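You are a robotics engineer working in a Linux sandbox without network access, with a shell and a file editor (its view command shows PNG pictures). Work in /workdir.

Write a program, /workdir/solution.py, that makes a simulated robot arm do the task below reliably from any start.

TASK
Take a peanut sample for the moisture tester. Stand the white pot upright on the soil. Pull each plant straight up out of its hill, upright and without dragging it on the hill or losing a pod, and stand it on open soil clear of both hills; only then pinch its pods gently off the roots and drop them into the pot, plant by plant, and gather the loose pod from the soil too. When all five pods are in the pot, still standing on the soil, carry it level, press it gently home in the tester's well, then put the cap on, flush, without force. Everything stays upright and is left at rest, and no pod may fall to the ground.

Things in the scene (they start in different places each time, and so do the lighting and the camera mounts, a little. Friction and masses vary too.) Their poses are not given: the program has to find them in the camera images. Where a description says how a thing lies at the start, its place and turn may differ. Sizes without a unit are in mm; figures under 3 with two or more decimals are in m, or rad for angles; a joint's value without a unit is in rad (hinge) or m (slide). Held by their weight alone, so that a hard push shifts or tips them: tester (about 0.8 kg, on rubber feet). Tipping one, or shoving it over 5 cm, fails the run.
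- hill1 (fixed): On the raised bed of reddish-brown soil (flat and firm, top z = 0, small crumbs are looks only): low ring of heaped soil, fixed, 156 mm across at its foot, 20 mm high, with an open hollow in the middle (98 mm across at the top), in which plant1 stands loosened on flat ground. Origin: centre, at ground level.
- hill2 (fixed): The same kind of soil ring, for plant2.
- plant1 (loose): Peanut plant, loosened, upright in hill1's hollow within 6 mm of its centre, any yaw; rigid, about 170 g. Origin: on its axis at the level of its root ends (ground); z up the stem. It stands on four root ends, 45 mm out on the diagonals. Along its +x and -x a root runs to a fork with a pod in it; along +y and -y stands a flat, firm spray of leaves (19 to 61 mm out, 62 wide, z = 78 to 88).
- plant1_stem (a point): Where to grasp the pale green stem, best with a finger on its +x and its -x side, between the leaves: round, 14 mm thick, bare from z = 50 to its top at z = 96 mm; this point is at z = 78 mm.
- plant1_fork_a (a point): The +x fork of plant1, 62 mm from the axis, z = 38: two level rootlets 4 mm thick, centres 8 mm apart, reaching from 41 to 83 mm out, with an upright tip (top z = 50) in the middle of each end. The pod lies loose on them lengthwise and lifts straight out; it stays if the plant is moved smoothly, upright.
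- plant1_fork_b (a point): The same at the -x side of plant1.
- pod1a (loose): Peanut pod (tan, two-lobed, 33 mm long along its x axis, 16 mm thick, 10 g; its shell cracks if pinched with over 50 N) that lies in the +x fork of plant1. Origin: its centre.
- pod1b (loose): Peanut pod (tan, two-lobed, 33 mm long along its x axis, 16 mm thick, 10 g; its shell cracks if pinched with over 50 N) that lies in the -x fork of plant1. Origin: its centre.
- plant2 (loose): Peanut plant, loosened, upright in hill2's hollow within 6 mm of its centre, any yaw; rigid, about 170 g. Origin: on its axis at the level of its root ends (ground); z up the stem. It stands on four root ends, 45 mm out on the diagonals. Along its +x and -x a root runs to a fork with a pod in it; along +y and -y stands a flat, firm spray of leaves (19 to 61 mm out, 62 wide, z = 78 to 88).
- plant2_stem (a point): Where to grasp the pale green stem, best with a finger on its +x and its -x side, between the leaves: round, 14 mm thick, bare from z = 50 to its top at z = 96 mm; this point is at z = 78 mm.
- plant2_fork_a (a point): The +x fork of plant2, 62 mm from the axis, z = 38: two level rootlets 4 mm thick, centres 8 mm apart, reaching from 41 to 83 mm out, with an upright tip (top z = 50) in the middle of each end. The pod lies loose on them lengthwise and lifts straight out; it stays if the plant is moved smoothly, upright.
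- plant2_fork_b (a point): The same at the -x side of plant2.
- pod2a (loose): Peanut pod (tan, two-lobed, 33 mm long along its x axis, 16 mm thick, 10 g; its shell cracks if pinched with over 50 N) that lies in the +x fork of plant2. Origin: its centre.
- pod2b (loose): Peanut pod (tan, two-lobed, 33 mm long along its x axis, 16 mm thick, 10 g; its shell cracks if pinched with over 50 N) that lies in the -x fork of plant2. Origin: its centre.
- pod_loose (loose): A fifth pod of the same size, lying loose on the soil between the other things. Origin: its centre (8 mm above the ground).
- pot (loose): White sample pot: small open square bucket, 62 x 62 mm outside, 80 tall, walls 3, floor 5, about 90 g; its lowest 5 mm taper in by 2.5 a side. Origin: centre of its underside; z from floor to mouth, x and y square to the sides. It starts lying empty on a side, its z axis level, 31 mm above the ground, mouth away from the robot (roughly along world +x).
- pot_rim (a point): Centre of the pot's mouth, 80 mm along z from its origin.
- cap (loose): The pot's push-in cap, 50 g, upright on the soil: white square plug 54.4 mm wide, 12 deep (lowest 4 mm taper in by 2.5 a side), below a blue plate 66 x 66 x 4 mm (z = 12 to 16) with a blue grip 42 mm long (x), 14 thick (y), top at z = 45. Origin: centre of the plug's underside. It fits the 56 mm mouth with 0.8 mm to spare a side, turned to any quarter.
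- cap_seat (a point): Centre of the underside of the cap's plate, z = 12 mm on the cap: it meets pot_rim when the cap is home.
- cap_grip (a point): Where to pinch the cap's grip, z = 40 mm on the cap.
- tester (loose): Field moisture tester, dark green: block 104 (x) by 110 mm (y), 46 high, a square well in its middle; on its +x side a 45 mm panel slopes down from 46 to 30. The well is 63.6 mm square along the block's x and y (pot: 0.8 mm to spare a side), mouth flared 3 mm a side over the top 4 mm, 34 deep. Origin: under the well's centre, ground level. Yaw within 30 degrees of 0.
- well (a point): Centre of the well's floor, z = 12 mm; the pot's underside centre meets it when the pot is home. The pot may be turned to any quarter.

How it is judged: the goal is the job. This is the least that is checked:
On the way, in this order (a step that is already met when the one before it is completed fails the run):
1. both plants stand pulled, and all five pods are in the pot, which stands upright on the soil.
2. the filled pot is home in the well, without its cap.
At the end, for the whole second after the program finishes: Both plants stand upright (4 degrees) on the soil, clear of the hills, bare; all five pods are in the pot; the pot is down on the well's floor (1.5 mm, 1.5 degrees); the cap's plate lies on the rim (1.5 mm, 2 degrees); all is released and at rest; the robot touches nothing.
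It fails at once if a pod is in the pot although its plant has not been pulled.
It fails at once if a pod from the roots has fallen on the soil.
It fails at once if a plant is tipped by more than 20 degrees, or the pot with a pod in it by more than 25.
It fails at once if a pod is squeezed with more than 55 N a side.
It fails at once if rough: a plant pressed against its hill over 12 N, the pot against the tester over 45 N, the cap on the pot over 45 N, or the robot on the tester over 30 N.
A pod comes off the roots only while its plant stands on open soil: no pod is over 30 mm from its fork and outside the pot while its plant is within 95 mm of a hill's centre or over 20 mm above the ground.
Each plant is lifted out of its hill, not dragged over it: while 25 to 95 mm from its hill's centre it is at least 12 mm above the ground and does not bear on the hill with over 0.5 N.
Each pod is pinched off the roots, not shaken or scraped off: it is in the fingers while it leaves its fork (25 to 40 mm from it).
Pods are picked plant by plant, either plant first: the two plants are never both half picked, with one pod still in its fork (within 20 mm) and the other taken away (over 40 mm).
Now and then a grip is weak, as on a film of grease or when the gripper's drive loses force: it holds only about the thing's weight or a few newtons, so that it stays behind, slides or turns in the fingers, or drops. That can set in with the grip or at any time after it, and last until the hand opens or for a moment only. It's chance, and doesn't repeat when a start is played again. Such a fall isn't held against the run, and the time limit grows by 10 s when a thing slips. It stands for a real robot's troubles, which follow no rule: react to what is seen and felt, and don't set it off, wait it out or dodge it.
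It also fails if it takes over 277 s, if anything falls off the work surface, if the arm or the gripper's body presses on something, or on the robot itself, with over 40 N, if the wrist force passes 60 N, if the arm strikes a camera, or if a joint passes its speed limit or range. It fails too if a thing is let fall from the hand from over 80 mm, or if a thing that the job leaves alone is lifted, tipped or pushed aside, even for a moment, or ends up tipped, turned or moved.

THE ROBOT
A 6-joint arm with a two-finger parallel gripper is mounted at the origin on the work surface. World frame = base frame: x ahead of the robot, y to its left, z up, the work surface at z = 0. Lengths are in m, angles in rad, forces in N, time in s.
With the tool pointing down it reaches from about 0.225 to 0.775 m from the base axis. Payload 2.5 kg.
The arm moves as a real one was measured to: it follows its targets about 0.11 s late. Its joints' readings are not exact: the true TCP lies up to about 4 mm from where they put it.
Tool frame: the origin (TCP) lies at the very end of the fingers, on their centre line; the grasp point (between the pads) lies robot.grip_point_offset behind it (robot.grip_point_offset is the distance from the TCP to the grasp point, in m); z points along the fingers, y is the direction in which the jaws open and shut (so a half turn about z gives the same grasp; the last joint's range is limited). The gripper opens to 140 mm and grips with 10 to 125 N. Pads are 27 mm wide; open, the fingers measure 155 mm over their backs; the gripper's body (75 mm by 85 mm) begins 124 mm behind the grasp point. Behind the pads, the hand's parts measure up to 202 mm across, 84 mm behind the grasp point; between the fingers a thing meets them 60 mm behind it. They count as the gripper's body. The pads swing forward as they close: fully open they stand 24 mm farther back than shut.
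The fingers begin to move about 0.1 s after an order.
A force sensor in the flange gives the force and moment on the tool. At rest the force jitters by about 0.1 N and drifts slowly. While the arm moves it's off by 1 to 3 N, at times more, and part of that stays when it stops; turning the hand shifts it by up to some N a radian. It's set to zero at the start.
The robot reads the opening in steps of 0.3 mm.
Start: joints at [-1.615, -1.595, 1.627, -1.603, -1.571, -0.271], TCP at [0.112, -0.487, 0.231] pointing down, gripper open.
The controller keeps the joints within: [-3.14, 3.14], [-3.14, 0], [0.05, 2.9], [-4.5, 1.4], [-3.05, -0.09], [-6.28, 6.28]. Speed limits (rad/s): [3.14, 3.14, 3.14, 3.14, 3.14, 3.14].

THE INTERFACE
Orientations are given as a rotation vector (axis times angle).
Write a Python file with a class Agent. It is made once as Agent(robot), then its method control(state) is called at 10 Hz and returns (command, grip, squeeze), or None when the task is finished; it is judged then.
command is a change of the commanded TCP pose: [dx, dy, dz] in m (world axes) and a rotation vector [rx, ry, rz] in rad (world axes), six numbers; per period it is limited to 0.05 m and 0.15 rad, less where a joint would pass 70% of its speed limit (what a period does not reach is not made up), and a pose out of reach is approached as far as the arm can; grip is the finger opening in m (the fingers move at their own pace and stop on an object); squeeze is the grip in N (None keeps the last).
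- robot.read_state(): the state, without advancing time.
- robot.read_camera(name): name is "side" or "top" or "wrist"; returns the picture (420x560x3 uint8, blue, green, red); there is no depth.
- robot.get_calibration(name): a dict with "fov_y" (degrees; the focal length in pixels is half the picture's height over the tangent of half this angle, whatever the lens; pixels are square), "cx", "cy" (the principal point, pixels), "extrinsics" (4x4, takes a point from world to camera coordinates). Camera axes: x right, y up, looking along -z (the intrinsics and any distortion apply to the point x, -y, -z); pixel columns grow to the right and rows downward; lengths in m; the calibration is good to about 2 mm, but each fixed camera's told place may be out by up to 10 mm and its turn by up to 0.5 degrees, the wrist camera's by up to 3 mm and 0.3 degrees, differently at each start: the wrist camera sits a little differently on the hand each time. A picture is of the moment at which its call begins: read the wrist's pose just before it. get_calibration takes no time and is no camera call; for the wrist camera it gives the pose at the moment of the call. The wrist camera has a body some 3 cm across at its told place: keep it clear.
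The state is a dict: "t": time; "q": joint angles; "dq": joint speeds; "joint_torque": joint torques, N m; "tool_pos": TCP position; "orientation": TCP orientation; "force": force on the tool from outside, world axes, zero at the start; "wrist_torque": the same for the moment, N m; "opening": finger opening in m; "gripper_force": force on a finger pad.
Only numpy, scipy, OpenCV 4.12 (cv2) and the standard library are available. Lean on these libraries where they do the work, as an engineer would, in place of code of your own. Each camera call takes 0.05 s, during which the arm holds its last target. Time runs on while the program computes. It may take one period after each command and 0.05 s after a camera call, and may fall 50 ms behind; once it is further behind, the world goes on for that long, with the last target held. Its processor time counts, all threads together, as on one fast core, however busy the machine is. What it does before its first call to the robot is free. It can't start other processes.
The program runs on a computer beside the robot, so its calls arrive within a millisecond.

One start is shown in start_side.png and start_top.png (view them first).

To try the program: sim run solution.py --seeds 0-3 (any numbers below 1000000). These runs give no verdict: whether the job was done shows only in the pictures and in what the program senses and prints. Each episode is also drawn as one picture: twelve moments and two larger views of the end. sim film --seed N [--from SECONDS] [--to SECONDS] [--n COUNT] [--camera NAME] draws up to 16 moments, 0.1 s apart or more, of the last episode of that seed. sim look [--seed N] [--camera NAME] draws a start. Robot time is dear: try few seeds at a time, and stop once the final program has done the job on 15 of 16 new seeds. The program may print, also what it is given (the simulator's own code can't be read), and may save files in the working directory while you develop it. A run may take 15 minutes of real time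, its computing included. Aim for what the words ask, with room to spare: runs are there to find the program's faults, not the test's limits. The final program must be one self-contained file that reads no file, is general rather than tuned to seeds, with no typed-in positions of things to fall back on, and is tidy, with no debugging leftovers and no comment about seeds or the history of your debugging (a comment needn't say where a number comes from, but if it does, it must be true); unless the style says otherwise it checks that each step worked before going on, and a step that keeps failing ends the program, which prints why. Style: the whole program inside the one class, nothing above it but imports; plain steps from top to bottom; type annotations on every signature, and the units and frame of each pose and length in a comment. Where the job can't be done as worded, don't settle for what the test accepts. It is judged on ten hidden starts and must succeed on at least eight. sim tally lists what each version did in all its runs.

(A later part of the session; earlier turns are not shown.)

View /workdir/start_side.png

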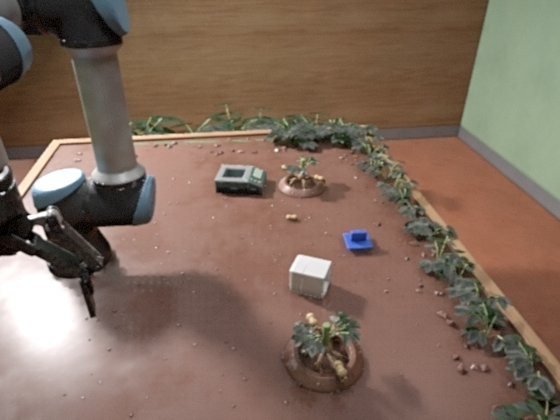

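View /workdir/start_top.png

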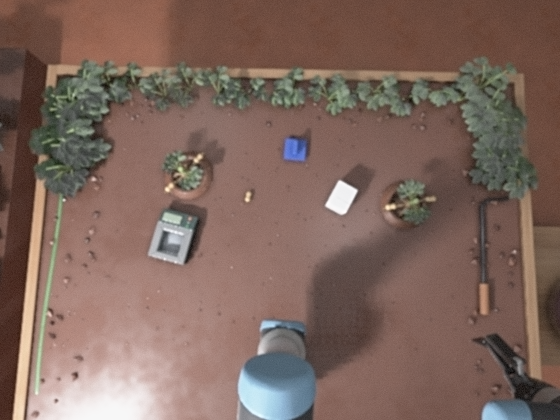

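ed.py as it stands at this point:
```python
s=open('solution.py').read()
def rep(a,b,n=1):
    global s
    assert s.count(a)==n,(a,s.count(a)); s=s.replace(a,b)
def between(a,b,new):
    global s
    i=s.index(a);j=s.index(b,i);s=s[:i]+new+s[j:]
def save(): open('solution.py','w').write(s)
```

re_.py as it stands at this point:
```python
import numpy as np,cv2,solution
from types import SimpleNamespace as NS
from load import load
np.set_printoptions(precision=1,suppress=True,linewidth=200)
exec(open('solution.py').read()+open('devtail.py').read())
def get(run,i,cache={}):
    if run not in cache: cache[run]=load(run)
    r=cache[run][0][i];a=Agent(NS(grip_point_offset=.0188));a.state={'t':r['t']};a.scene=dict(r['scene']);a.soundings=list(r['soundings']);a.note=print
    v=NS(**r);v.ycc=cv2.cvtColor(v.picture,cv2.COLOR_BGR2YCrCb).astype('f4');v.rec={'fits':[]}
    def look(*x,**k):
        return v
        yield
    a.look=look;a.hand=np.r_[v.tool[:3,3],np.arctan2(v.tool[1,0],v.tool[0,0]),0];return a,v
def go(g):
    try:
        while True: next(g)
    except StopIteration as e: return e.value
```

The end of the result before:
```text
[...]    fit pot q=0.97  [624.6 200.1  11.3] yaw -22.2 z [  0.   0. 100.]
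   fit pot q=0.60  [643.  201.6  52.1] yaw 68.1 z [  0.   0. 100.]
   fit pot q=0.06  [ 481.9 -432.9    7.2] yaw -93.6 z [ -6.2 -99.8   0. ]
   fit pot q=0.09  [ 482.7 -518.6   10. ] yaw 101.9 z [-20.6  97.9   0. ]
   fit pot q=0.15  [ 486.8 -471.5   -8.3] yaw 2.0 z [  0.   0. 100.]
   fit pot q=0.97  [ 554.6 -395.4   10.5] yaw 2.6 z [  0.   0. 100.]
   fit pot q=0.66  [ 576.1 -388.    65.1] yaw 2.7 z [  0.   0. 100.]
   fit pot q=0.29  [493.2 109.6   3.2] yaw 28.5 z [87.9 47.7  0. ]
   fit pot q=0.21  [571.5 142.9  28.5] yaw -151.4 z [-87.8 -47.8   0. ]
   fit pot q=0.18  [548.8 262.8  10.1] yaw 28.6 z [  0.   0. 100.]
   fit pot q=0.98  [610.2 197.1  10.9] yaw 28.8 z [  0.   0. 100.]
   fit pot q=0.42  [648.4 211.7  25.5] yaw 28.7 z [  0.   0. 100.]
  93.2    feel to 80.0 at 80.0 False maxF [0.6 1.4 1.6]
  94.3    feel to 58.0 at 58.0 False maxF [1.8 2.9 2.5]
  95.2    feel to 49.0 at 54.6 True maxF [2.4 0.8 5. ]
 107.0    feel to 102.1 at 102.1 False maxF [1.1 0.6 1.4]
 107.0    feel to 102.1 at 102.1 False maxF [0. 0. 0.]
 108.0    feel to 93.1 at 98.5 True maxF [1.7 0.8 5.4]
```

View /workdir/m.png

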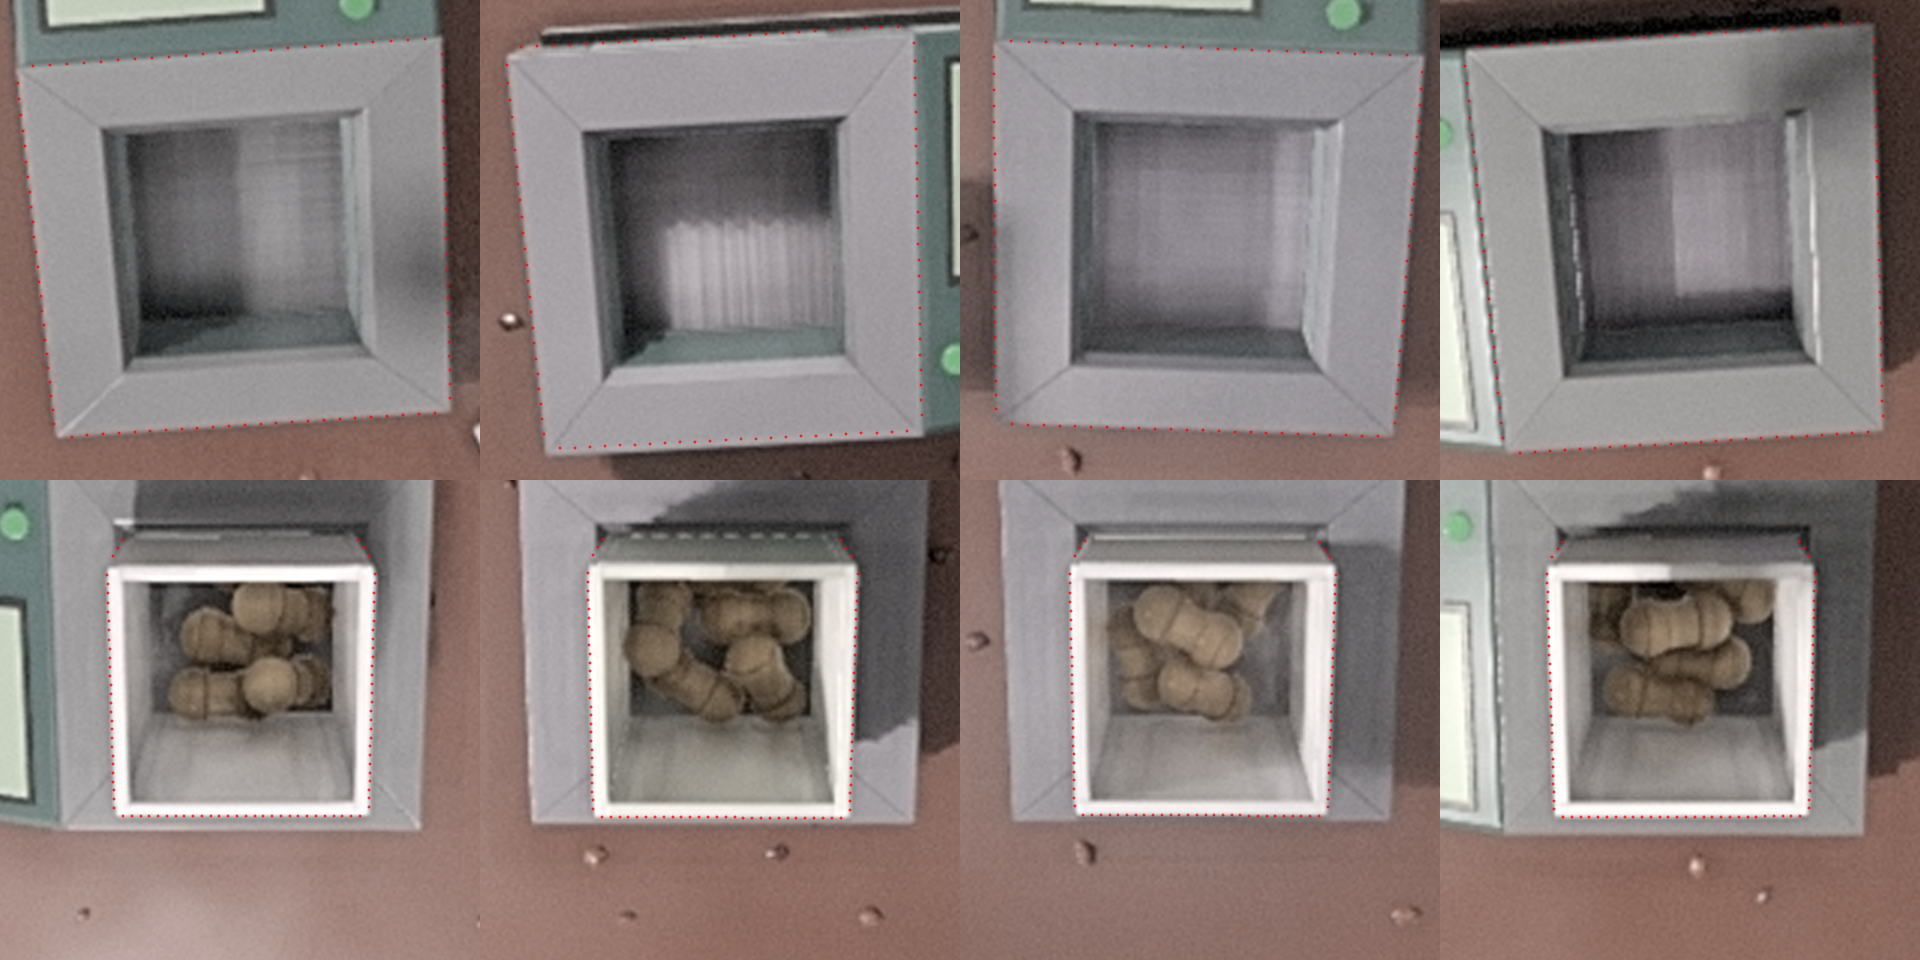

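```bash
cd /workdir; python3 - <<'E'
from ed import *
rep('''xy: np.ndarray, yaw: float, z: float) -> Steps:
        """Look at the world point xy until `reader` makes out the named thing; record and return its pose."""
        for turn, rise, reach in ((0, 0, 0.07), (np.pi / 2, 0.05, 0.15), (np.pi, 0.1, 0.22)):
            view = yield from self.look(xy, self.nearest_yaw(yaw + turn, 2 * np.pi), z + rise)
''','''xy: np.ndarray, yaw: float, z: float,
             back: float = 0.0) -> Steps:
        """Look at the world point xy until `reader` makes out the named thing; record and return its pose.

        The TCP is at world height z, and `back` short of the point on the side away from the camera.
        """
        for turn, rise, reach in ((0, 0, 0.07), (np.pi / 2, 0.05, 0.15), (np.pi, 0.1, 0.22)):
            place = xy - back * np.array([np.cos(yaw + turn), np.sin(yaw + turn)])
            view = yield from self.look(place, self.nearest_yaw(yaw + turn, 2 * np.pi), z + rise)
''')
rep('''        tester = yield from self.find("tester", self.read_tester, rough[:2, 3], self.nearest_yaw(self.yaw_of(rough), np.pi / 2), 0.12)
''','''        yaw = self.nearest_yaw(self.yaw_of(rough), np.pi / 2)
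        # With the camera over the block, its walls stay out of sight and cannot be taken for its top edges.
        tester = yield from self.find("tester", self.read_tester, rough[:2, 3], yaw, 0.11, back=0.05)
''')
save()
E
cat > inj.py <<'E'

Dev = Agent
class Agent(Dev):
    """PLAN[key] = list of (kind, nth grasp, trigger, delay, duration, grease)"""
    def __init__(s, r):
        super().__init__(r); s.cnt={}; s.arm=None; s.act=None
    def grasp(s, name, *a, **k):
        yield from super().grasp(name, *a, **k)
        kind=name.rstrip('12'); s.cnt[kind]=s.cnt.get(kind,0)+1; s.arm=None
        for p in PLAN.get(s.key,[]):
            if p[:2]==(kind,s.cnt[kind]): s.arm=(p,s.hand.copy(),s.held.width)
    def control(s, st):
        if s.act and s.act[0][4] and s.grip==0:
            st=dict(st,gripper_force=20.)
        out=super().control(st)
        if out is None: return None
        if s.arm and s.held:
            p,h0,w=s.arm; d=np.linalg.norm(s.hand[:2]-h0[:2]); up=s.hand[2]-h0[2]; dp=abs(s.hand[4]-h0[4])
            dt=np.linalg.norm(s.hand[:2]-s.scene['tester'][:2,3]); dpot=np.linalg.norm(s.hand[:2]-s.scene['pot'][:2,3])
            if eval(p[2]): s.act=(p,w,st['t']); s.arm=None; s.say(f'INJECT {p}')
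        if s.act:
            p,w,t=s.act
            if s.grip>0 or st['t']>t+p[3]: s.act=None
            else: out=(out[0], w+(0.0035 if p[0]=='pod' else 0.0014), out[2])
        return out
E
cat > inj.sh <<'E'
python3 - "$2" <<'P'
import sys
keys={int(l.split()[1][:-1]):int(l.split()[-1]) for l in open('keys.txt')}
plan={keys[k]:v for k,v in eval(sys.argv[1]).items()}
open('dev.py','w').write(open('solution.py').read()+open('devtail.py').read()+f'\nPLAN={plan}\n'+open('inj.py').read())
P
sim run dev.py --seeds $1 > out.txt 2>&1
python3 - <<'P'
import re,os
t=open('out.txt').read()
for m in re.finditer(r'seed (\d+): (?:(?!\nseed \d+: ).)*?key (\d+)',t,re.S): os.replace(f'd/r{m[2]}.pkl',f'd/run{m[1]}.pkl')
P
cat out.txt
E
time sh inj.sh 6-9 "{6:[('pot',1,'dp>.6',99,0),('plant',1,'d>.03',99,0),('cap',1,'d>.03',99,0)],7:[('pod',2,'up>.05',.3,0),('pod',5,'dpot<.07',.3,0),('pot',2,'dt<.05',99,0)],8:[('plant',1,'up>.005',99,1),('plant',3,'d>.06',99,1),('cap',1,'dt<.06',99,0)],9:[('pod',1,'d>.08',.3,0),('pod',3,'up>.02',.3,0),('pot',2,'up>.04',99,0),('plant',2,'d>.1',99,0)]}"
```

```text
seed 6: stopped at 130.52 s: the program stopped with an error, or used up its computing time (130.52 s, 3.82 s of it while the program computed)
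  peaks (forces smoothed over 0.04 s; joint_speed as a share of its limit): {'wrist_N': 50.72, 'joint_speed': 0.53}
  printed:
    Traceback (most recent call last):
      File "/workdir/dev.py", line 1218, in control
        out=super().control(st)
      File "/workdir/dev.py", line 1180, in control
        pickle.dump((s.V[s.n[0]:], s.L[s.n[1]:], s.T[s.n[2]:]), s.f); s.f.flush(); s.n = len(s.V), len(s.L), len(s.T)
        ~~~~~~~~~~~^^^^^^^^^^^^^^^^^^^^^^^^^^^^^^^^^^^^^^^^^^^^^^^^^
    OSError: [Errno 27] File too large
    key 11746646
       9.3 s  INJECT ('pot', 1, 'dp>.6', 99, 0)
       9.5 s  the grip on pot has gone weak; putting it down to start again
      26.2 s  the pot stands upright
      33.8 s  pod 1 is in the pot
      40.9 s  INJECT ('plant', 1, 'd>.03', 99, 0)
      41.1 s  the grip on plant2 has gone weak; lowering it to grip it anew
      46.8 s  plant2 has slipped in the fingers; lowering it to grip it anew
      50.6 s  plant2 has met something; lowering it to grip it anew
      52.2 s  the grip on plant2 has gone weak; lowering it to grip it anew
      58.1 s  plant2 has met something; lowering it to grip it anew
      61.4 s  plant2 stands on open soil
      70.2 s  pod 2 is in the pot
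      72.0 s  a pod of plant2 has fallen; searching for it
      85.7 s  pod 3 is in the pot
      98.5 s  plant1 stands on open soil
     107.4 s  pod 4 is in the pot
     114.9 s  pod 5 is in the pot
     130.5 s  the pot is home in the well
seed 7: stopped at 103.40 s: the program stopped with an error, or used up its computing time (103.4 s, 4.0 s of it while the program computed)
  peaks (forces smoothed over 0.04 s; joint_speed as a share of its limit): {'wrist_N': 54.04, 'joint_speed': 0.43}
  printed:
    Traceback (most recent call last):
      File "/workdir/dev.py", line 1218, in control
        out=super().control(st)
      File "/workdir/dev.py", line 1180, in control
        pickle.dump((s.V[s.n[0]:], s.L[s.n[1]:], s.T[s.n[2]:]), s.f); s.f.flush(); s.n = len(s.V), len(s.L), len(s.T)
        ~~~~~~~~~~~^^^^^^^^^^^^^^^^^^^^^^^^^^^^^^^^^^^^^^^^^^^^^^^^^
    OSError: [Errno 27] File too large
    key 11527333
      19.2 s  the pot stands upright
      27.8 s  pod 1 is in the pot
      34.2 s  the grip on plant1 has gone weak; lowering it to grip it anew
      42.8 s  plant1 has slipped in the fingers; lowering it to grip it anew
      46.4 s  plant1 has met something; lowering it to grip it anew
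      52.3 s  plant1 has met something; lowering it to grip it anew
      55.8 s  plant1 stands on open soil
      60.8 s  INJECT ('pod', 2, 'up>.05', 0.3, 0)
      61.4 s  pod has left the fingers
      63.0 s  a pod of plant1 has fallen; searching for it
      64.2 s  moving plant1 away from a fallen pod
      86.0 s  pod 2 is in the pot
      94.1 s  pod 3 is in the pot
seed 8: stopped at 76.33 s: the force at the wrist passed 60 N (76.33 s, 3.09 s of it while the program computed)
  peaks (forces smoothed over 0.04 s; joint_speed as a share of its limit): {'wrist_N': 60.19, 'joint_speed': 0.44}
  printed:
    key 11793320
      16.3 s  the pot stands upright
      24.9 s  pod 1 is in the pot
      31.1 s  INJECT ('plant', 1, 'up>.005', 99, 1)
      31.5 s  plant2 has slipped in the fingers; lowering it to grip it anew
      48.4 s  plant2 stands on open soil
      57.3 s  pod 2 is in the pot
      65.6 s  pod 3 is in the pot
      71.9 s  INJECT ('plant', 3, 'd>.06', 99, 1)
      72.4 s  plant1 has met something; lowering it to grip it anew
seed 9: stopped at 137.35 s: the program stopped with an error, or used up its computing time (137.35 s, 3.05 s of it while the program computed)
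  peaks (forces smoothed over 0.04 s; joint_speed as a share of its limit): {'wrist_N': 8.04, 'joint_speed': 0.41}
  printed:
    Traceback (most recent call last):
      File "/workdir/dev.py", line 1218, in control
        out=super().control(st)
      File "/workdir/dev.py", line 1180, in control
        pickle.dump((s.V[s.n[0]:], s.L[s.n[1]:], s.T[s.n[2]:]), s.f); s.f.flush(); s.n = len(s.V), len(s.L), len(s.T)
        ~~~~~~~~~~~^^^^^^^^^^^^^^^^^^^^^^^^^^^^^^^^^^^^^^^^^^^^^^^^^
    OSError: [Errno 27] File too large
    key 11748836
      16.5 s  the pot stands upright
      22.9 s  INJECT ('pod', 1, 'd>.08', 0.3, 0)
      23.5 s  pod has left the fingers
      32.8 s  pod 1 is in the pot
      47.8 s  plant1 stands on open soil
      52.6 s  INJECT ('pod', 3, 'up>.02', 0.3, 0)
      53.2 s  pod has left the fingers
      54.7 s  a pod of plant1 has fallen; searching for it
      63.8 s  pod 2 is in the pot
      72.7 s  pod 3 is in the pot
      79.9 s  INJECT ('plant', 2, 'd>.1', 99, 0)
      80.2 s  the grip on plant2 has gone weak; lowering it to grip it anew
      90.5 s  plant2 stands on open soil
      98.8 s  pod 4 is in the pot
     106.2 s  pod 5 is in the pot
     112.6 s  INJECT ('pot', 2, 'up>.04', 99, 0)
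     112.8 s  the grip on pot has gone weak; putting it down to start again
     129.1 s  the pot is home in the well
seed 6 drawn, picture: /workdir/pics/film_58_6.png
seed 7 drawn, picture: /workdir/pics/film_58_7.png
seed 8 drawn, picture: /workdir/pics/film_58_8.png
seed 9 drawn, picture: /workdir/pics/film_58_9.png
4 run

real	8m21.356s
user	0m0.137s
sys	0m0.084s
```

```bash
cd /workdir; cat > tr.py <<'E'
import sys
from re_ import *
V,L,T=load(sys.argv[1]);a,b=map(float,sys.argv[2:4]);step=int(sys.argv[4]) if len(sys.argv)>4 else 1
R=[(st['t'],f"{st['t']:.2f} {h[:3]*1e3} {np.degrees(h[3]):.0f} {st['force']} {st['opening']*1e3:.1f} {st['gripper_force']:.1f} {g}") for st,h,g,sq in L[::step]]+[(float(x.split()[0])+.01,'      '+x) for x in T]
for t,x in sorted(R,key=lambda r:r[0]):
    if a<t<b: print(x)
E
python3 tr.py 7 31.5 47.5; python3 -c "
from re_ import *
V=load(7)[0];print([(i,round(v['t'],1)) for i,v in enumerate(V) if 30<v['t']<57]);print(V[20]['scene']['hill1'][:3,3]*1e3)"
```

```bash
cd /workdir; python3 tr.py 8 71.5 77;  python3 tr.py 6 40.5 47.5 2
```

```text
31.90 [ 515.1 -360.   120.1] -70 [0.1 0.  0.1] 140.0 0.0 0.04
32.00 [ 515.1 -360.   111. ] -69 [-0.6  0.3  0.3] 117.6 0.0 0.04
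32.10 [ 515.2 -359.9  106.1] -69 [-0.3  0.3  0.3] 92.5 0.0 0.04
32.20 [ 515.2 -359.9  106.1] -69 [-0.   0.1 -0.3] 67.8 0.0 0.04
32.30 [ 515.2 -359.9  106.1] -69 [-0.4  0.7  0.3] 42.7 0.0 0.04
32.40 [ 515.2 -359.9  106.1] -69 [-0.6  0.4  0.4] 40.0 0.0 0.04
32.50 [ 515.2 -359.9  103.5] -69 [-0.7  1.4  0.9] 40.0 0.0 0.04
32.60 [ 515.2 -359.9   96.6] -69 [-0.6  0.4  0.7] 40.0 0.0 0.04
32.70 [ 515.2 -359.9   87.2] -69 [-0.3  0.3  0.9] 40.0 0.0 0.04
32.80 [ 515.2 -359.9   77. ] -69 [ 0.3 -0.3  0.5] 40.0 0.0 0.04
32.90 [ 515.2 -359.9   67.6] -69 [-0.8  0.9  0. ] 40.0 0.0 0.04
33.00 [ 515.2 -359.9   60.8] -69 [0.  0.4 0.2] 40.0 0.0 0.04
33.10 [ 515.2 -359.9   58.1] -69 [-0.4  0.1 -0. ] 40.0 0.0 0.04
33.20 [ 515.2 -359.9   58.1] -69 [0.1 0.1 0. ] 40.0 0.0 0.04
33.30 [ 515.2 -359.9   58.1] -69 [0.2 0.5 0.8] 40.0 0.0 0.0
33.40 [ 515.2 -359.9   58.1] -69 [0.4 0.5 1. ] 17.6 0.0 0.0
33.50 [ 515.2 -359.9   58.1] -69 [0.6 0.5 1.7] 12.9 20.7 0.0
33.60 [ 515.2 -359.9   58.1] -69 [0.4 0.8 2. ] 12.9 20.7 0.0
        33.6 view 17
        33.6    grasp plant1 12.9 F 20.7
33.75 [ 515.2 -359.9   59.5] -69 [ 0.6  0.5 -0.3] 13.2 10.7 0.0
33.85 [ 515.2 -359.9   63. ] -69 [ 0.   0.2 -0.3] 13.2 10.3 0.0
        33.9 view 18
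        33.9    slide 1.7 z 63.0
34.00 [ 515.2 -359.9   67.9] -69 [-0.   0.1 -1.3] 13.2 9.5 0.0
34.10 [ 515.2 -359.9   73.6] -69 [-0.4  0.6 -0.5] 13.2 8.6 0.0
34.20 [ 515.2 -359.9   79.3] -69 [-0.8 -0.3 -0.6] 13.2 7.6 0.0
        34.2 ## the grip on plant1 has gone weak; lowering it to grip it anew
34.30 [ 515.2 -359.9   79.3] -69 [-0.6  0.2 -1.4] 12.9 10.1 0.0
34.40 [ 515.2 -359.9   79.3] -69 [-0.1  0.2 -1.4] 12.9 10.1 0.0
34.50 [ 515.2 -359.9   79.3] -69 [ 0.  -0.1 -1.4] 12.9 10.1 0.0
        34.5 view 19
        34.5    slide 19.9 z 79.3
34.65 [ 515.2 -359.9   79.3] -69 [ 0.  -0.2 -1.5] 12.9 10.2 0.04
34.75 [ 515.2 -359.9   79.3] -69 [-0.3  0.2 -0.5] 35.3 0.0 0.04
34.85 [ 515.2 -359.9   79.3] -69 [-0.3  0.2 -0.4] 40.0 0.0 0.04
34.95 [ 515.2 -359.9   83.5] -69 [-0.5 -0.1 -1.1] 40.0 0.0 0.04
35.05 [ 515.2 -359.9   93.4] -69 [ 0.4 -0.1 -0.9] 40.0 0.0 0.04
35.15 [ 515.2 -359.9  105.2] -69 [ 0.2 -0.2 -0.1] 40.0 0.0 0.04
35.25 [ 515.2 -359.9  115.2] -69 [ 0.4  0.1 -0.2] 40.0 0.0 0.04
35.35 [ 515.2 -359.9  119.3] -69 [0.1 0.2 0.7] 40.0 0.0 0.04
35.45 [ 515.2 -359.9  122.2] -69 [ 0.  -0.3  0.1] 40.0 0.0 0.14
35.55 [ 515.2 -359.9  125. ] -69 [-0.   0.3 -0.1] 62.4 0.0 0.14
35.65 [ 515.2 -359.9  125. ] -69 [-0.3  0.4  0.8] 87.5 0.0 0.14
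35.75 [ 515.2 -359.9  125. ] -69 [-0.6  0.3  0.1] 112.2 0.0 0.14
35.85 [ 515.2 -359.9  125. ] -69 [-0.6  0.1  0. ] 137.3 0.0 0.14
        35.9 view 20
        35.9    locate plant 0.64 [ 515.2 -359.9   -1.9] 20
        35.9    fit plant q=0.68  [ 515.3 -359.9   -1.9] yaw 21.2 z [  0.   0. 100.]
36.26 [ 515.2 -359.9  120.1] -69 [-1.  -0.   0.9] 140.0 0.0 0.04
36.36 [ 515.2 -359.9  111. ] -69 [-0.2  0.8  0.4] 117.6 0.0 0.04
36.46 [ 515.3 -359.9  106.1] -69 [-0.9 -0.3  0.2] 92.5 0.0 0.04
36.56 [ 515.3 -359.9  106.1] -69 [-0.5 -0.1 -0.8] 67.8 0.0 0.04
36.66 [ 515.3 -359.9  106.1] -69 [-0.3  0.2 -0.2] 42.7 0.0 0.04
36.76 [ 515.3 -359.9  106.1] -69 [-0.2 -0.2  0.3] 40.0 0.0 0.04
36.86 [ 515.3 -359.9  103.5] -69 [-0.5  0.   0.6] 40.0 0.0 0.04
36.96 [ 515.3 -359.9   96.6] -69 [-0.3  0.5  1.3] 40.0 0.0 0.04
37.06 [ 515.3 -359.9   87.2] -69 [ 0.3 -1.2  0.5] 40.0 0.0 0.04
37.16 [ 515.3 -359.9   77. ] -69 [ 0.9 -0.4  0.6] 40.0 0.0 0.04
37.26 [ 515.3 -359.9   67.6] -69 [-0.1  0.1  0.5] 40.0 0.0 0.04
37.36 [ 515.3 -359.9   60.8] -69 [0.8 0.8 0.8] 40.0 0.0 0.04
37.46 [ 515.3 -359.9   58.1] -69 [-1.   0.6 -0.5] 40.0 0.0 0.04
37.56 [ 515.3 -359.9   58.1] -69 [-0.5  0.5 -0.6] 40.0 0.0 0.04
37.66 [ 515.3 -359.9   58.1] -69 [-0.2  0.2 -0.4] 40.0 0.0 0.0
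37.76 [ 515.3 -359.9   58.1] -69 [ 0.5  0.3 -0.4] 17.6 0.0 0.0
37.86 [ 515.3 -359.9   58.1] -69 [-0.2  0.5  0.8] 12.9 20.6 0.0
37.96 [ 515.3 -359.9   58.1] -69 [-0.   0.3  0.2] 12.9 20.6 0.0
        38.0 view 21
        38.0    grasp plant1 12.9 F 20.6
38.11 [ 515.3 -359.9   59.5] -69 [ 0.2  0.9 -2.6] 12.9 20.5 0.0
38.21 [ 515.3 -359.9   63. ] -69 [-0.2  0.8 -2.8] 12.9 20.5 0.0
        38.2 view 22
        38.2    slide -0.0 z 63.0
38.36 [ 515.3 -359.9   67.9] -69 [-0.5  0.5 -2.1] 12.9 20.4 0.0
38.46 [ 515.3 -359.9   73.6] -69 [-0.2 -0.4 -2.6] 12.9 20.5 0.0
38.56 [ 515.3 -359.9   79.3] -69 [ 0.1  0.2 -2.7] 12.9 20.5 0.0
        38.6 view 23
        38.6    slide 0.1 z 79.3
38.71 [ 515.3 -359.9   84.3] -69 [ 0.7  0.5 -2.1] 12.9 20.4 0.0
38.81 [ 515.3 -359.9   87.8] -69 [ 0.2 -0.8 -1.5] 12.9 20.5 0.0
38.91 [ 515.3 -359.9   89.1] -69 [ 0.4  0.7 -1.6] 12.9 20.5 0.0
        38.9 view 24
        38.9    slide 0.0 z 89.1
39.06 [ 515.3 -359.9   89.1] -68 [ 0.5  0.7 -2.7] 12.9 20.5 0.0
39.16 [ 515.3 -359.9   89.1] -67 [ 0.3  1.1 -1.7] 12.9 20.5 0.0
        39.2 view 25
        39.2    slide 0.1 z 89.1
39.31 [ 515.3 -359.9   89.1] -64 [-0.5  0.4 -2.4] 12.9 20.5 0.0
39.41 [ 515.3 -359.9   89.1] -61 [ 0.1  0.5 -2.4] 12.9 20.5 0.0
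39.51 [ 515.3 -359.9   89.1] -57 [-0.8  0.1 -3.2] 12.9 20.5 0.0
39.61 [ 515.3 -359.9   89.1] -53 [-0.6  0.2 -2. ] 12.9 20.5 0.0
39.71 [ 515.3 -359.9   89.1] -48 [-1.2 -0.2 -1.3] 12.9 20.5 0.0
        39.7 view 26
        39.7    slide 0.7 z 89.1
39.86 [ 515.3 -359.9   89.1] -42 [-2.5  0.6 -2.1] 12.9 20.5 0.0
39.96 [ 515.3 -359.9   89.1] -36 [-1.9  0.5 -1.5] 12.9 20.5 0.0
40.06 [ 515.3 -359.9   89.1] -30 [-0.8  0.3 -1.3] 12.9 20.5 0.0
40.16 [ 515.3 -359.9   89.1] -24 [-1.3  1.6 -2.5] 12.9 20.5 0.0
40.26 [ 515.3 -359.9   89.1] -18 [-1.5  1.2 -1.7] 12.9 20.5 0.0
        40.3 view 27
        40.3    slide 0.6 z 89.1
40.41 [ 515.3 -359.9   89.1] -12 [-1.6 -0.4 -2.5] 12.9 20.5 0.0
40.51 [ 515.3 -359.9   89.1] -7 [-1.8 -0.3 -3.2] 12.9 20.5 0.0
40.61 [ 515.3 -359.9   89.1] -1 [-2.1  0.7 -3.1] 12.9 20.5 0.0
40.71 [ 515.3 -359.9   89.1] 4 [-2.7  1.5 -3. ] 12.9 20.5 0.0
40.81 [ 515.3 -359.9   89.1] 8 [-2.2  1.3 -2.9] 12.9 20.5 0.0
        40.8 view 28
        40.8    slide 0.9 z 89.1
40.96 [ 515.3 -359.9   89.1] 12 [-1.8  0.7 -2.5] 12.9 20.5 0.0
41.06 [ 515.3 -359.9   89.1] 15 [-2.6  0.  -3. ] 12.9 20.5 0.0
41.16 [ 515.3 -359.9   89.1] 18 [-2.5 -0.2 -2. ] 12.9 20.5 0.0
41.26 [ 515.3 -359.9   89.1] 19 [-2.5  0.4 -1.5] 12.9 20.5 0.0
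41.36 [ 515.3 -359.9   89.1] 20 [-3.5  0.7 -2.4] 12.9 20.5 0.0
        41.4 view 29
        41.4    slide 0.7 z 89.1
41.51 [ 514.9 -359.    89.1] 20 [-3.   0.7 -2.1] 12.9 20.5 0.0
41.61 [ 514.  -356.3   89.1] 20 [-3.6  0.6 -1.8] 12.9 20.5 0.0
41.71 [ 512.5 -352.1   89.1] 20 [-2.3  0.1 -2.5] 12.9 20.5 0.0
        41.7 view 30
        41.7    slide 0.5 z 89.1
41.86 [ 510.4 -346.5   89.1] 20 [-2.  -0.4 -2.6] 12.9 19.9 0.0
41.96 [ 507.9 -339.7   89.1] 20 [-2.7  0.3 -2.5] 12.9 19.9 0.0
42.06 [ 505.1 -331.8   89.1] 20 [-2.4  0.2 -2.5] 12.9 19.9 0.0
        42.1 view 31
        42.1    slide 3.8 z 89.1
42.21 [ 501.8 -322.9   89.1] 20 [-2.3 -0.8 -2.3] 12.9 20.0 0.0
42.31 [ 498.3 -313.2   89.1] 20 [-2.8 -0.3 -2.9] 12.9 19.9 0.0
42.41 [ 494.6 -303.    89.1] 20 [-3.2  0.7 -2.2] 12.9 19.9 0.0
        42.4 view 32
        42.4    slide 3.8 z 89.1
42.56 [ 490.7 -292.2   89.1] 20 [-2.8 -0.4 -1.7] 12.9 20.0 0.0
42.66 [ 486.7 -281.2   89.1] 20 [-2.  -0.2 -3.2] 12.9 19.9 0.0
42.76 [ 482.6 -269.9   89.1] 20 [-2.9  0.9 -1.5] 12.9 19.9 0.0
        42.8 view 33
        42.8    slide 4.0 z 89.1
        42.8 ## plant1 has slipped in the fingers; lowering it to grip it anew
42.91 [ 482.6 -269.9   89.1] 20 [-2.8  0.3 -2.6] 12.9 19.9 0.0
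43.01 [ 482.6 -269.9   89.1] 20 [-3.1  0.1 -2.3] 12.9 19.9 0.0
        43.0 view 34
        43.0    slide 4.0 z 89.1
43.16 [ 482.6 -269.9   88.4] 20 [-3.   0.3 -1.7] 12.9 20.0 0.0
43.26 [ 482.6 -269.9   86.9] 20 [-2.7  0.5 -2.4] 12.9 20.0 0.0
43.36 [ 482.6 -269.9   86.2] 20 [-3.5  0.7 -2.2] 12.9 19.9 0.0
43.46 [ 482.6 -269.9   86.2] 20 [-3.2  0.4 -2. ] 12.9 19.9 0.0
43.56 [ 482.6 -269.9   86.2] 20 [-3.6  0.3 -2.3] 12.9 19.9 0.0
        43.6 view 35
        43.6    slide 4.1 z 86.2
43.71 [ 482.6 -269.9   85.7] 20 [-3.7  0.6 -2.4] 12.9 20.0 0.0
43.81 [ 482.6 -269.9   85.2] 20 [-3.4  0.9 -2. ] 12.9 19.9 0.0
43.91 [ 482.6 -269.9   84.7] 20 [-3.3  0.1 -2. ] 12.9 20.0 0.0
44.01 [ 482.6 -269.9   84.2] 20 [-3.4  0.8 -2.2] 12.9 19.9 0.0
44.11 [ 482.6 -269.9   83.7] 20 [-3.   0.5 -2.1] 12.9 19.9 0.0
44.21 [ 482.6 -269.9   83.2] 20 [-3.1  0.8 -1.8] 12.9 19.9 0.0
        44.2    feel to 83.2 at 83.2 False maxF [0.6 0.6 0.5]
        44.2 view 36
        44.2    slide 4.0 z 83.2
44.36 [ 482.6 -269.9   82.7] 20 [-2.7  0.4 -1.4] 12.9 20.0 0.0
44.46 [ 482.6 -269.9   82.2] 20 [-2.9  0.3 -1.3] 12.9 19.9 0.0
44.56 [ 482.6 -269.9   81.7] 20 [-2.5  0.4 -2. ] 12.9 19.9 0.0
44.66 [ 482.6 -269.9   81.2] 20 [-2.9  0.5 -1.8] 12.9 20.0 0.0
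44.76 [ 482.6 -269.9   80.7] 20 [-3.   0.3 -2.1] 12.9 19.9 0.0
44.86 [ 482.6 -269.9   80.2] 20 [-2.8  0.8 -1.3] 12.9 20.0 0.0
        44.9    feel to 80.2 at 80.2 False maxF [0.6 0.5 0.5]
        44.9 view 37
        44.9    slide 4.1 z 80.2
45.01 [ 482.6 -269.9   79.7] 20 [-3.   0.9  0.6] 12.9 20.2 0.0
45.11 [ 482.6 -269.9   80.2] 20 [-3.1  0.8  1.5] 12.9 20.3 0.0
        45.1    feel to 77.2 at 80.2 True maxF [0.2 0.2 2.8]
        45.1 view 38
        45.1    slide 3.6 z 80.2
45.26 [ 482.6 -269.9   80.2] 20 [-3.   0.3 -0. ] 12.9 20.2 0.015
45.36 [ 482.6 -269.9   80.2] 20 [-2.5 -0.2 -2.3] 14.9 1.9 0.015
45.46 [ 482.6 -269.9   79.6] 20 [-3.1  0.6  0.4] 14.9 1.5 0.015
45.56 [ 482.6 -269.9   78.4] 20 [-3.2  1.   2.7] 14.9 2.8 0.015
45.66 [ 482.6 -269.9   77.2] 20 [-3.4  2.2  8.4] 14.9 6.0 0.015
45.76 [ 482.6 -269.9   76.6] 20 [-3.8  3.9 12.7] 14.9 9.4 0.015
45.86 [ 482.6 -269.9   76.6] 20 [-4.1  3.6 15.3] 15.3 10.9 0.015
45.96 [ 482.6 -269.9   76.6] 20 [-4.4  3.5 15. ] 15.3 11.0 0.0
46.06 [ 482.6 -269.9   76.6] 20 [-4.3  2.5 17.4] 14.2 19.6 0.0
46.16 [ 482.6 -269.9   76.6] 20 [-4.4  2.5 17.3] 14.2 19.6 0.0
        46.2 view 39
        46.2    grasp plant1 14.2 F 19.6
46.31 [ 482.6 -269.9   77.5] 20 [-3.2  0.9 13.4] 14.2 19.6 0.0
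46.41 [ 482.6 -269.9   79.9] 20 [-2.1 -1.4  6.1] 13.9 19.3 0.0
        46.4 ## plant1 has met something; lowering it to grip it anew
46.51 [ 482.6 -269.9   79.9] 20 [-2.  -0.6  2.2] 13.2 19.1 0.0
46.61 [ 482.6 -269.9   79.9] 20 [-1.6 -0.9  1.1] 13.2 19.1 0.0
        46.6 view 40
        46.6    slide 0.3 z 79.9
46.76 [ 482.6 -269.9   79.4] 20 [-2.4  0.1  3.1] 13.2 19.2 0.0
46.86 [ 482.6 -269.9   78.9] 20 [-4.4  2.1  8.4] 13.2 19.8 0.0
46.96 [ 482.6 -269.9   80. ] 20 [-3.9  1.2  6.8] 13.2 19.7 0.0
        47.0    feel to 76.9 at 80.0 True maxF [2.8 3.  7.3]
        47.0 view 41
        47.0    slide 0.3 z 80.0
47.11 [ 482.6 -269.9   80. ] 20 [-2.6 -0.2  0.7] 13.2 19.1 0.0165
47.21 [ 482.6 -269.9   80. ] 20 [-2.8  0.8 -0.9] 16.6 0.2 0.0165
47.31 [ 482.6 -269.9   79.9] 20 [-2.7  0.6 -0.4] 16.6 1.1 0.0165
47.41 [ 482.6 -269.9   79.7] 20 [-2.9  0.8 -0.2] 16.6 1.2 0.0165
[(16, 31.2), (17, 33.6), (18, 33.9), (19, 34.5), (20, 35.9), (21, 38.0), (22, 38.2), (23, 38.6), (24, 38.9), (25, 39.2), (26, 39.7), (27, 40.3), (28, 40.8), (29, 41.4), (30, 41.7), (31, 42.1), (32, 42.4), (33, 42.8), (34, 43.0), (35, 43.6), (36, 44.2), (37, 44.9), (38, 45.1), (39, 46.2), (40, 46.6), (41, 47.0), (42, 47.8), (43, 48.1), (44, 48.4), (45, 48.8), (46, 49.1), (47, 49.5), (48, 49.8), (49, 50.4), (50, 50.9), (51, 51.5), (52, 52.0), (53, 53.4), (54, 54.0), (55, 55.8)]
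[ 515.2 -359.9   -1.9]
```

```text
71.57 [573.4 167.7  91.7] 132 [ 3.5  8.6 -1.9] 12.9 20.5 0.0
71.67 [567.1 162.1  91.7] 132 [ 3.9  7.6 -2. ] 12.9 20.5 0.0
        71.7 view 48
        71.7    slide 0.2 z 91.7
71.82 [560.3 156.1  91.7] 132 [ 4.6  7.6 -2.3] 12.9 20.5 0.0
        71.9 ## INJECT ('plant', 3, 'd>.06', 99, 1)
71.92 [553.  149.5  91.7] 132 [ 3.   7.2 -1.9] 12.9 20.5 0.0
        72.0 view 49
        72.0    slide 0.1 z 91.7
72.02 [545.2 142.6  91.7] 132 [ 3.4  8.9 -1.8] 12.9 20.0 0.0
72.17 [537.  135.3  91.7] 132 [4.5 9.8 1.9] 14.2 20.0 0.0
72.27 [528.6 127.8  91.7] 132 [ 5.3 10.7  2.1] 14.2 20.0 0.0
72.37 [520.  120.1  91.7] 132 [4.4 8.5 7. ] 14.2 20.0 0.0
        72.4 ## plant1 has met something; lowering it to grip it anew
72.47 [520.  120.1  91.7] 132 [3.1 7.8 5.7] 14.2 20.0 0.0
72.57 [520.  120.1  91.7] 132 [4.3 8.9 6.8] 14.2 20.0 0.0
72.67 [520.  120.1  91.7] 132 [4.6 9.1 7. ] 14.2 20.0 0.0
72.77 [520.  120.1  91.7] 132 [4.7 9.4 7.1] 14.2 20.0 0.0
72.87 [520.  120.1  91.7] 132 [ 4.4  9.  10.9] 14.2 20.0 0.0
72.97 [520.  120.1  91.7] 132 [ 4.1  9.1 11. ] 14.2 20.0 0.0
        73.0 view 50
        73.0    slide 24.1 z 91.7
73.12 [520.  120.1  91.2] 132 [ 4.4  9.1 12.2] 14.2 20.0 0.0
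73.22 [520.  120.1  90.7] 132 [ 3.7  9.1 14.5] 14.2 20.0 0.0
        73.3    feel to 88.7 at 91.8 True maxF [0.4 0.2 3.5]
        73.3 view 51
        73.3    slide 23.9 z 91.8
73.32 [520.  120.1  91.8] 132 [ 4.   8.9 13.4] 14.2 20.0 0.0
73.47 [520.  120.1  91.8] 132 [4.1 8.5 9.4] 14.2 6.6 0.04
73.57 [520.  120.1  91.8] 132 [ 2.8  8.1 -0.2] 36.6 0.0 0.04
73.67 [520.  120.1  91.8] 132 [ 2.6  7.9 -0.1] 40.0 0.0 0.04
73.77 [520.  120.1  95.9] 132 [ 3.   8.2 -0.5] 40.0 0.0 0.04
73.87 [520.  120.1 105.8] 132 [ 2.5  7.3 -0.2] 40.0 0.0 0.04
73.97 [520.  120.1 117.7] 132 [ 2.6  6.7 -0.5] 40.0 0.0 0.04
74.07 [520.  120.1 127.6] 132 [ 3.   8.3 -0.7] 40.0 0.0 0.04
74.17 [520.  120.1 131.8] 132 [ 2.7  7.8 -0.2] 40.0 0.0 0.04
74.27 [520.  120.1 128.4] 132 [2.4 7.6 0.6] 40.0 0.0 0.14
74.37 [520.  120.1 125. ] 132 [ 3.2  7.6 -0.3] 62.4 0.0 0.14
74.47 [520.  120.1 125. ] 132 [2.9 7.2 0.2] 87.5 0.0 0.14
74.57 [520.  120.1 125. ] 132 [2.9 7.1 0.4] 112.2 0.0 0.14
74.67 [520.  120.1 125. ] 132 [3.2 7.  0.3] 137.3 0.0 0.14
74.77 [520.  120.1 125. ] 132 [3. 7. 0.] 140.0 0.0 0.14
74.87 [520.  120.1 125. ] 132 [3.3 7.3 0.3] 140.0 0.0 0.14
74.97 [520.  120.1 125. ] 132 [3.2 7.3 0.3] 140.0 0.0 0.14
        75.0 view 52
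        75.0    locate plant 0.62 [536.  132.1   0.7] 36
        75.0    fit plant q=0.50  [537.9 132.    0.7] yaw 37.8 z [  0.   0. 100.]
75.44 [522.8 122.  122.5] 131 [2.8 7.8 0.2] 140.0 0.0 0.04
75.54 [528.9 126.1 116.9] 130 [ 3.   7.4 -0.8] 117.6 0.0 0.04
75.64 [535.1 130.1 111.3] 128 [ 2.5  7.4 -1.6] 92.5 0.0 0.04
75.74 [537.9 132.  108.7] 128 [ 2.9  7.7 -1.2] 67.8 0.0 0.04
75.84 [537.9 132.  108.7] 128 [3.2 8.6 0.4] 42.7 0.0 0.04
75.94 [537.9 132.  108.7] 128 [3.4 8.1 0. ] 40.0 0.0 0.04
76.04 [537.9 132.  106.1] 128 [3.2 8.6 0.8] 40.0 0.0 0.04
76.14 [537.9 132.   99.2] 128 [2.8 7.7 0.6] 40.0 0.0 0.04
76.24 [537.9 132.   89.8] 128 [3.1 8.4 0.9] 40.0 0.0 0.04
40.51 [ 483.6 -484.5   87.3] 152 [-0.4 -6.3 -1.4] 12.9 20.6 0.0
        40.6 view 24
        40.6    slide 0.0 z 87.3
40.76 [ 489.4 -473.5   87.3] 152 [-0.4 -6.8 -2.6] 12.9 20.6 0.0
        40.9 ## INJECT ('plant', 1, 'd>.03', 99, 0)
40.96 [ 497.3 -458.5   87.3] 152 [ 0.3 -6.5 -1.3] 12.9 20.6 0.0
        41.0 view 25
        41.0    slide 0.0 z 87.3
        41.1 ## the grip on plant2 has gone weak; lowering it to grip it anew
41.21 [ 501.8 -449.9   87.3] 152 [ 0.7 -5.3 -0.8] 14.2 0.6 0.0
41.41 [ 501.8 -449.9   87.3] 152 [ 0.  -6.3  0.1] 14.2 0.1 0.0
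        41.4 view 26
        41.4    slide 33.5 z 87.3
41.66 [ 501.8 -449.9   87.3] 152 [-0.2 -6.6 -0. ] 36.6 0.0 0.04
41.86 [ 501.8 -449.9   91.4] 152 [ 0.2 -6.  -0.4] 40.0 0.0 0.04
42.06 [ 501.8 -449.9  113.2] 152 [-0.5 -6.3 -0.4] 40.0 0.0 0.04
42.26 [ 501.8 -449.9  127.3] 152 [ 0.1 -5.2  0.4] 40.0 0.0 0.04
42.46 [ 501.8 -449.9  125. ] 152 [-0.2 -6.1 -0.3] 62.4 0.0 0.14
        42.6 view 27
        42.6    locate plant 0.51 [ 499.8 -449.9   -3.7] 60
        42.6    fit plant q=0.45  [ 500.2 -449.2   -3.7] yaw 58.9 z [  0.   0. 100.]
42.98 [ 501.4 -449.7  119.6] 151 [ 0.1 -5.8  1.2] 140.0 0.0 0.04
43.17 [ 500.2 -449.2  104.3] 149 [-0.2 -5.5 -0.6] 92.5 0.0 0.04
43.38 [ 500.2 -449.2  104.3] 149 [ 0.1 -6.2  0.5] 42.7 0.0 0.04
43.58 [ 500.2 -449.2  101.6] 149 [ 0.  -6.   0.9] 40.0 0.0 0.04
43.77 [ 500.2 -449.2   85.4] 149 [ 0.2 -5.2  0.5] 40.0 0.0 0.04
43.98 [ 500.2 -449.2   65.8] 149 [-0.4 -6.8  0.6] 40.0 0.0 0.04
44.17 [ 500.2 -449.2   56.3] 149 [ 0.4 -6.2  0.4] 40.0 0.0 0.04
44.38 [ 500.2 -449.2   56.3] 149 [-0.8 -5.4 -0.4] 40.0 0.0 0.0
44.58 [ 500.2 -449.2   56.3] 149 [-0.7 -5.4  0.7] 12.9 20.7 0.0
        44.7 view 28
        44.7    grasp plant2 12.9 F 20.7
44.83 [ 500.2 -449.2   57.6] 149 [-0.5 -5.5 -2.4] 12.9 20.5 0.0
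        44.9 view 29
        44.9    slide 0.1 z 61.1
45.08 [ 500.2 -449.2   66.1] 149 [ 0.6 -5.2 -2.2] 12.5 21.9 0.0
45.27 [ 500.2 -449.2   77.4] 149 [ 0.5 -6.6 -2.7] 12.5 21.9 0.0
        45.3 view 30
        45.3    slide 4.0 z 77.4
45.52 [ 500.2 -449.2   85.9] 149 [-0.4 -5.4 -1.4] 12.5 21.9 0.0
        45.6 view 31
        45.6    slide 4.0 z 87.3
45.77 [ 500.2 -449.2   87.3] 150 [-0.5 -5.5 -2. ] 12.5 21.9 0.0
45.98 [ 500.2 -449.2   87.3] 152 [ 0.1 -5.  -2.4] 12.5 21.9 0.0
        46.0 view 32
        46.0    slide 3.9 z 87.3
46.23 [ 502.3 -445.2   87.3] 152 [-0.2 -6.1 -1.7] 12.5 21.9 0.0
        46.4 view 33
        46.4    slide 4.0 z 87.3
46.42 [ 508.1 -434.4   87.3] 152 [ 0.2 -6.7 -1.6] 12.5 21.9 0.0
46.67 [ 516.7 -418.7   87.3] 152 [-0.6 -6.5 -1.9] 12.5 21.9 0.0
        46.8 view 34
        46.8    slide 4.2 z 87.3
        46.8 ## plant2 has slipped in the fingers; lowering it to grip it anew
46.92 [ 521.6 -409.5   87.3] 152 [ 0.1 -5.6 -2.2] 12.5 21.9 0.0
        47.1 view 35
        47.1    slide 4.3 z 87.3
47.12 [ 521.6 -409.5   87.3] 152 [-0.3 -6.5 -2.3] 12.5 21.9 0.0
47.38 [ 521.6 -409.5   85.3] 152 [-0.  -5.8 -2.4] 12.5 21.9 0.0
```

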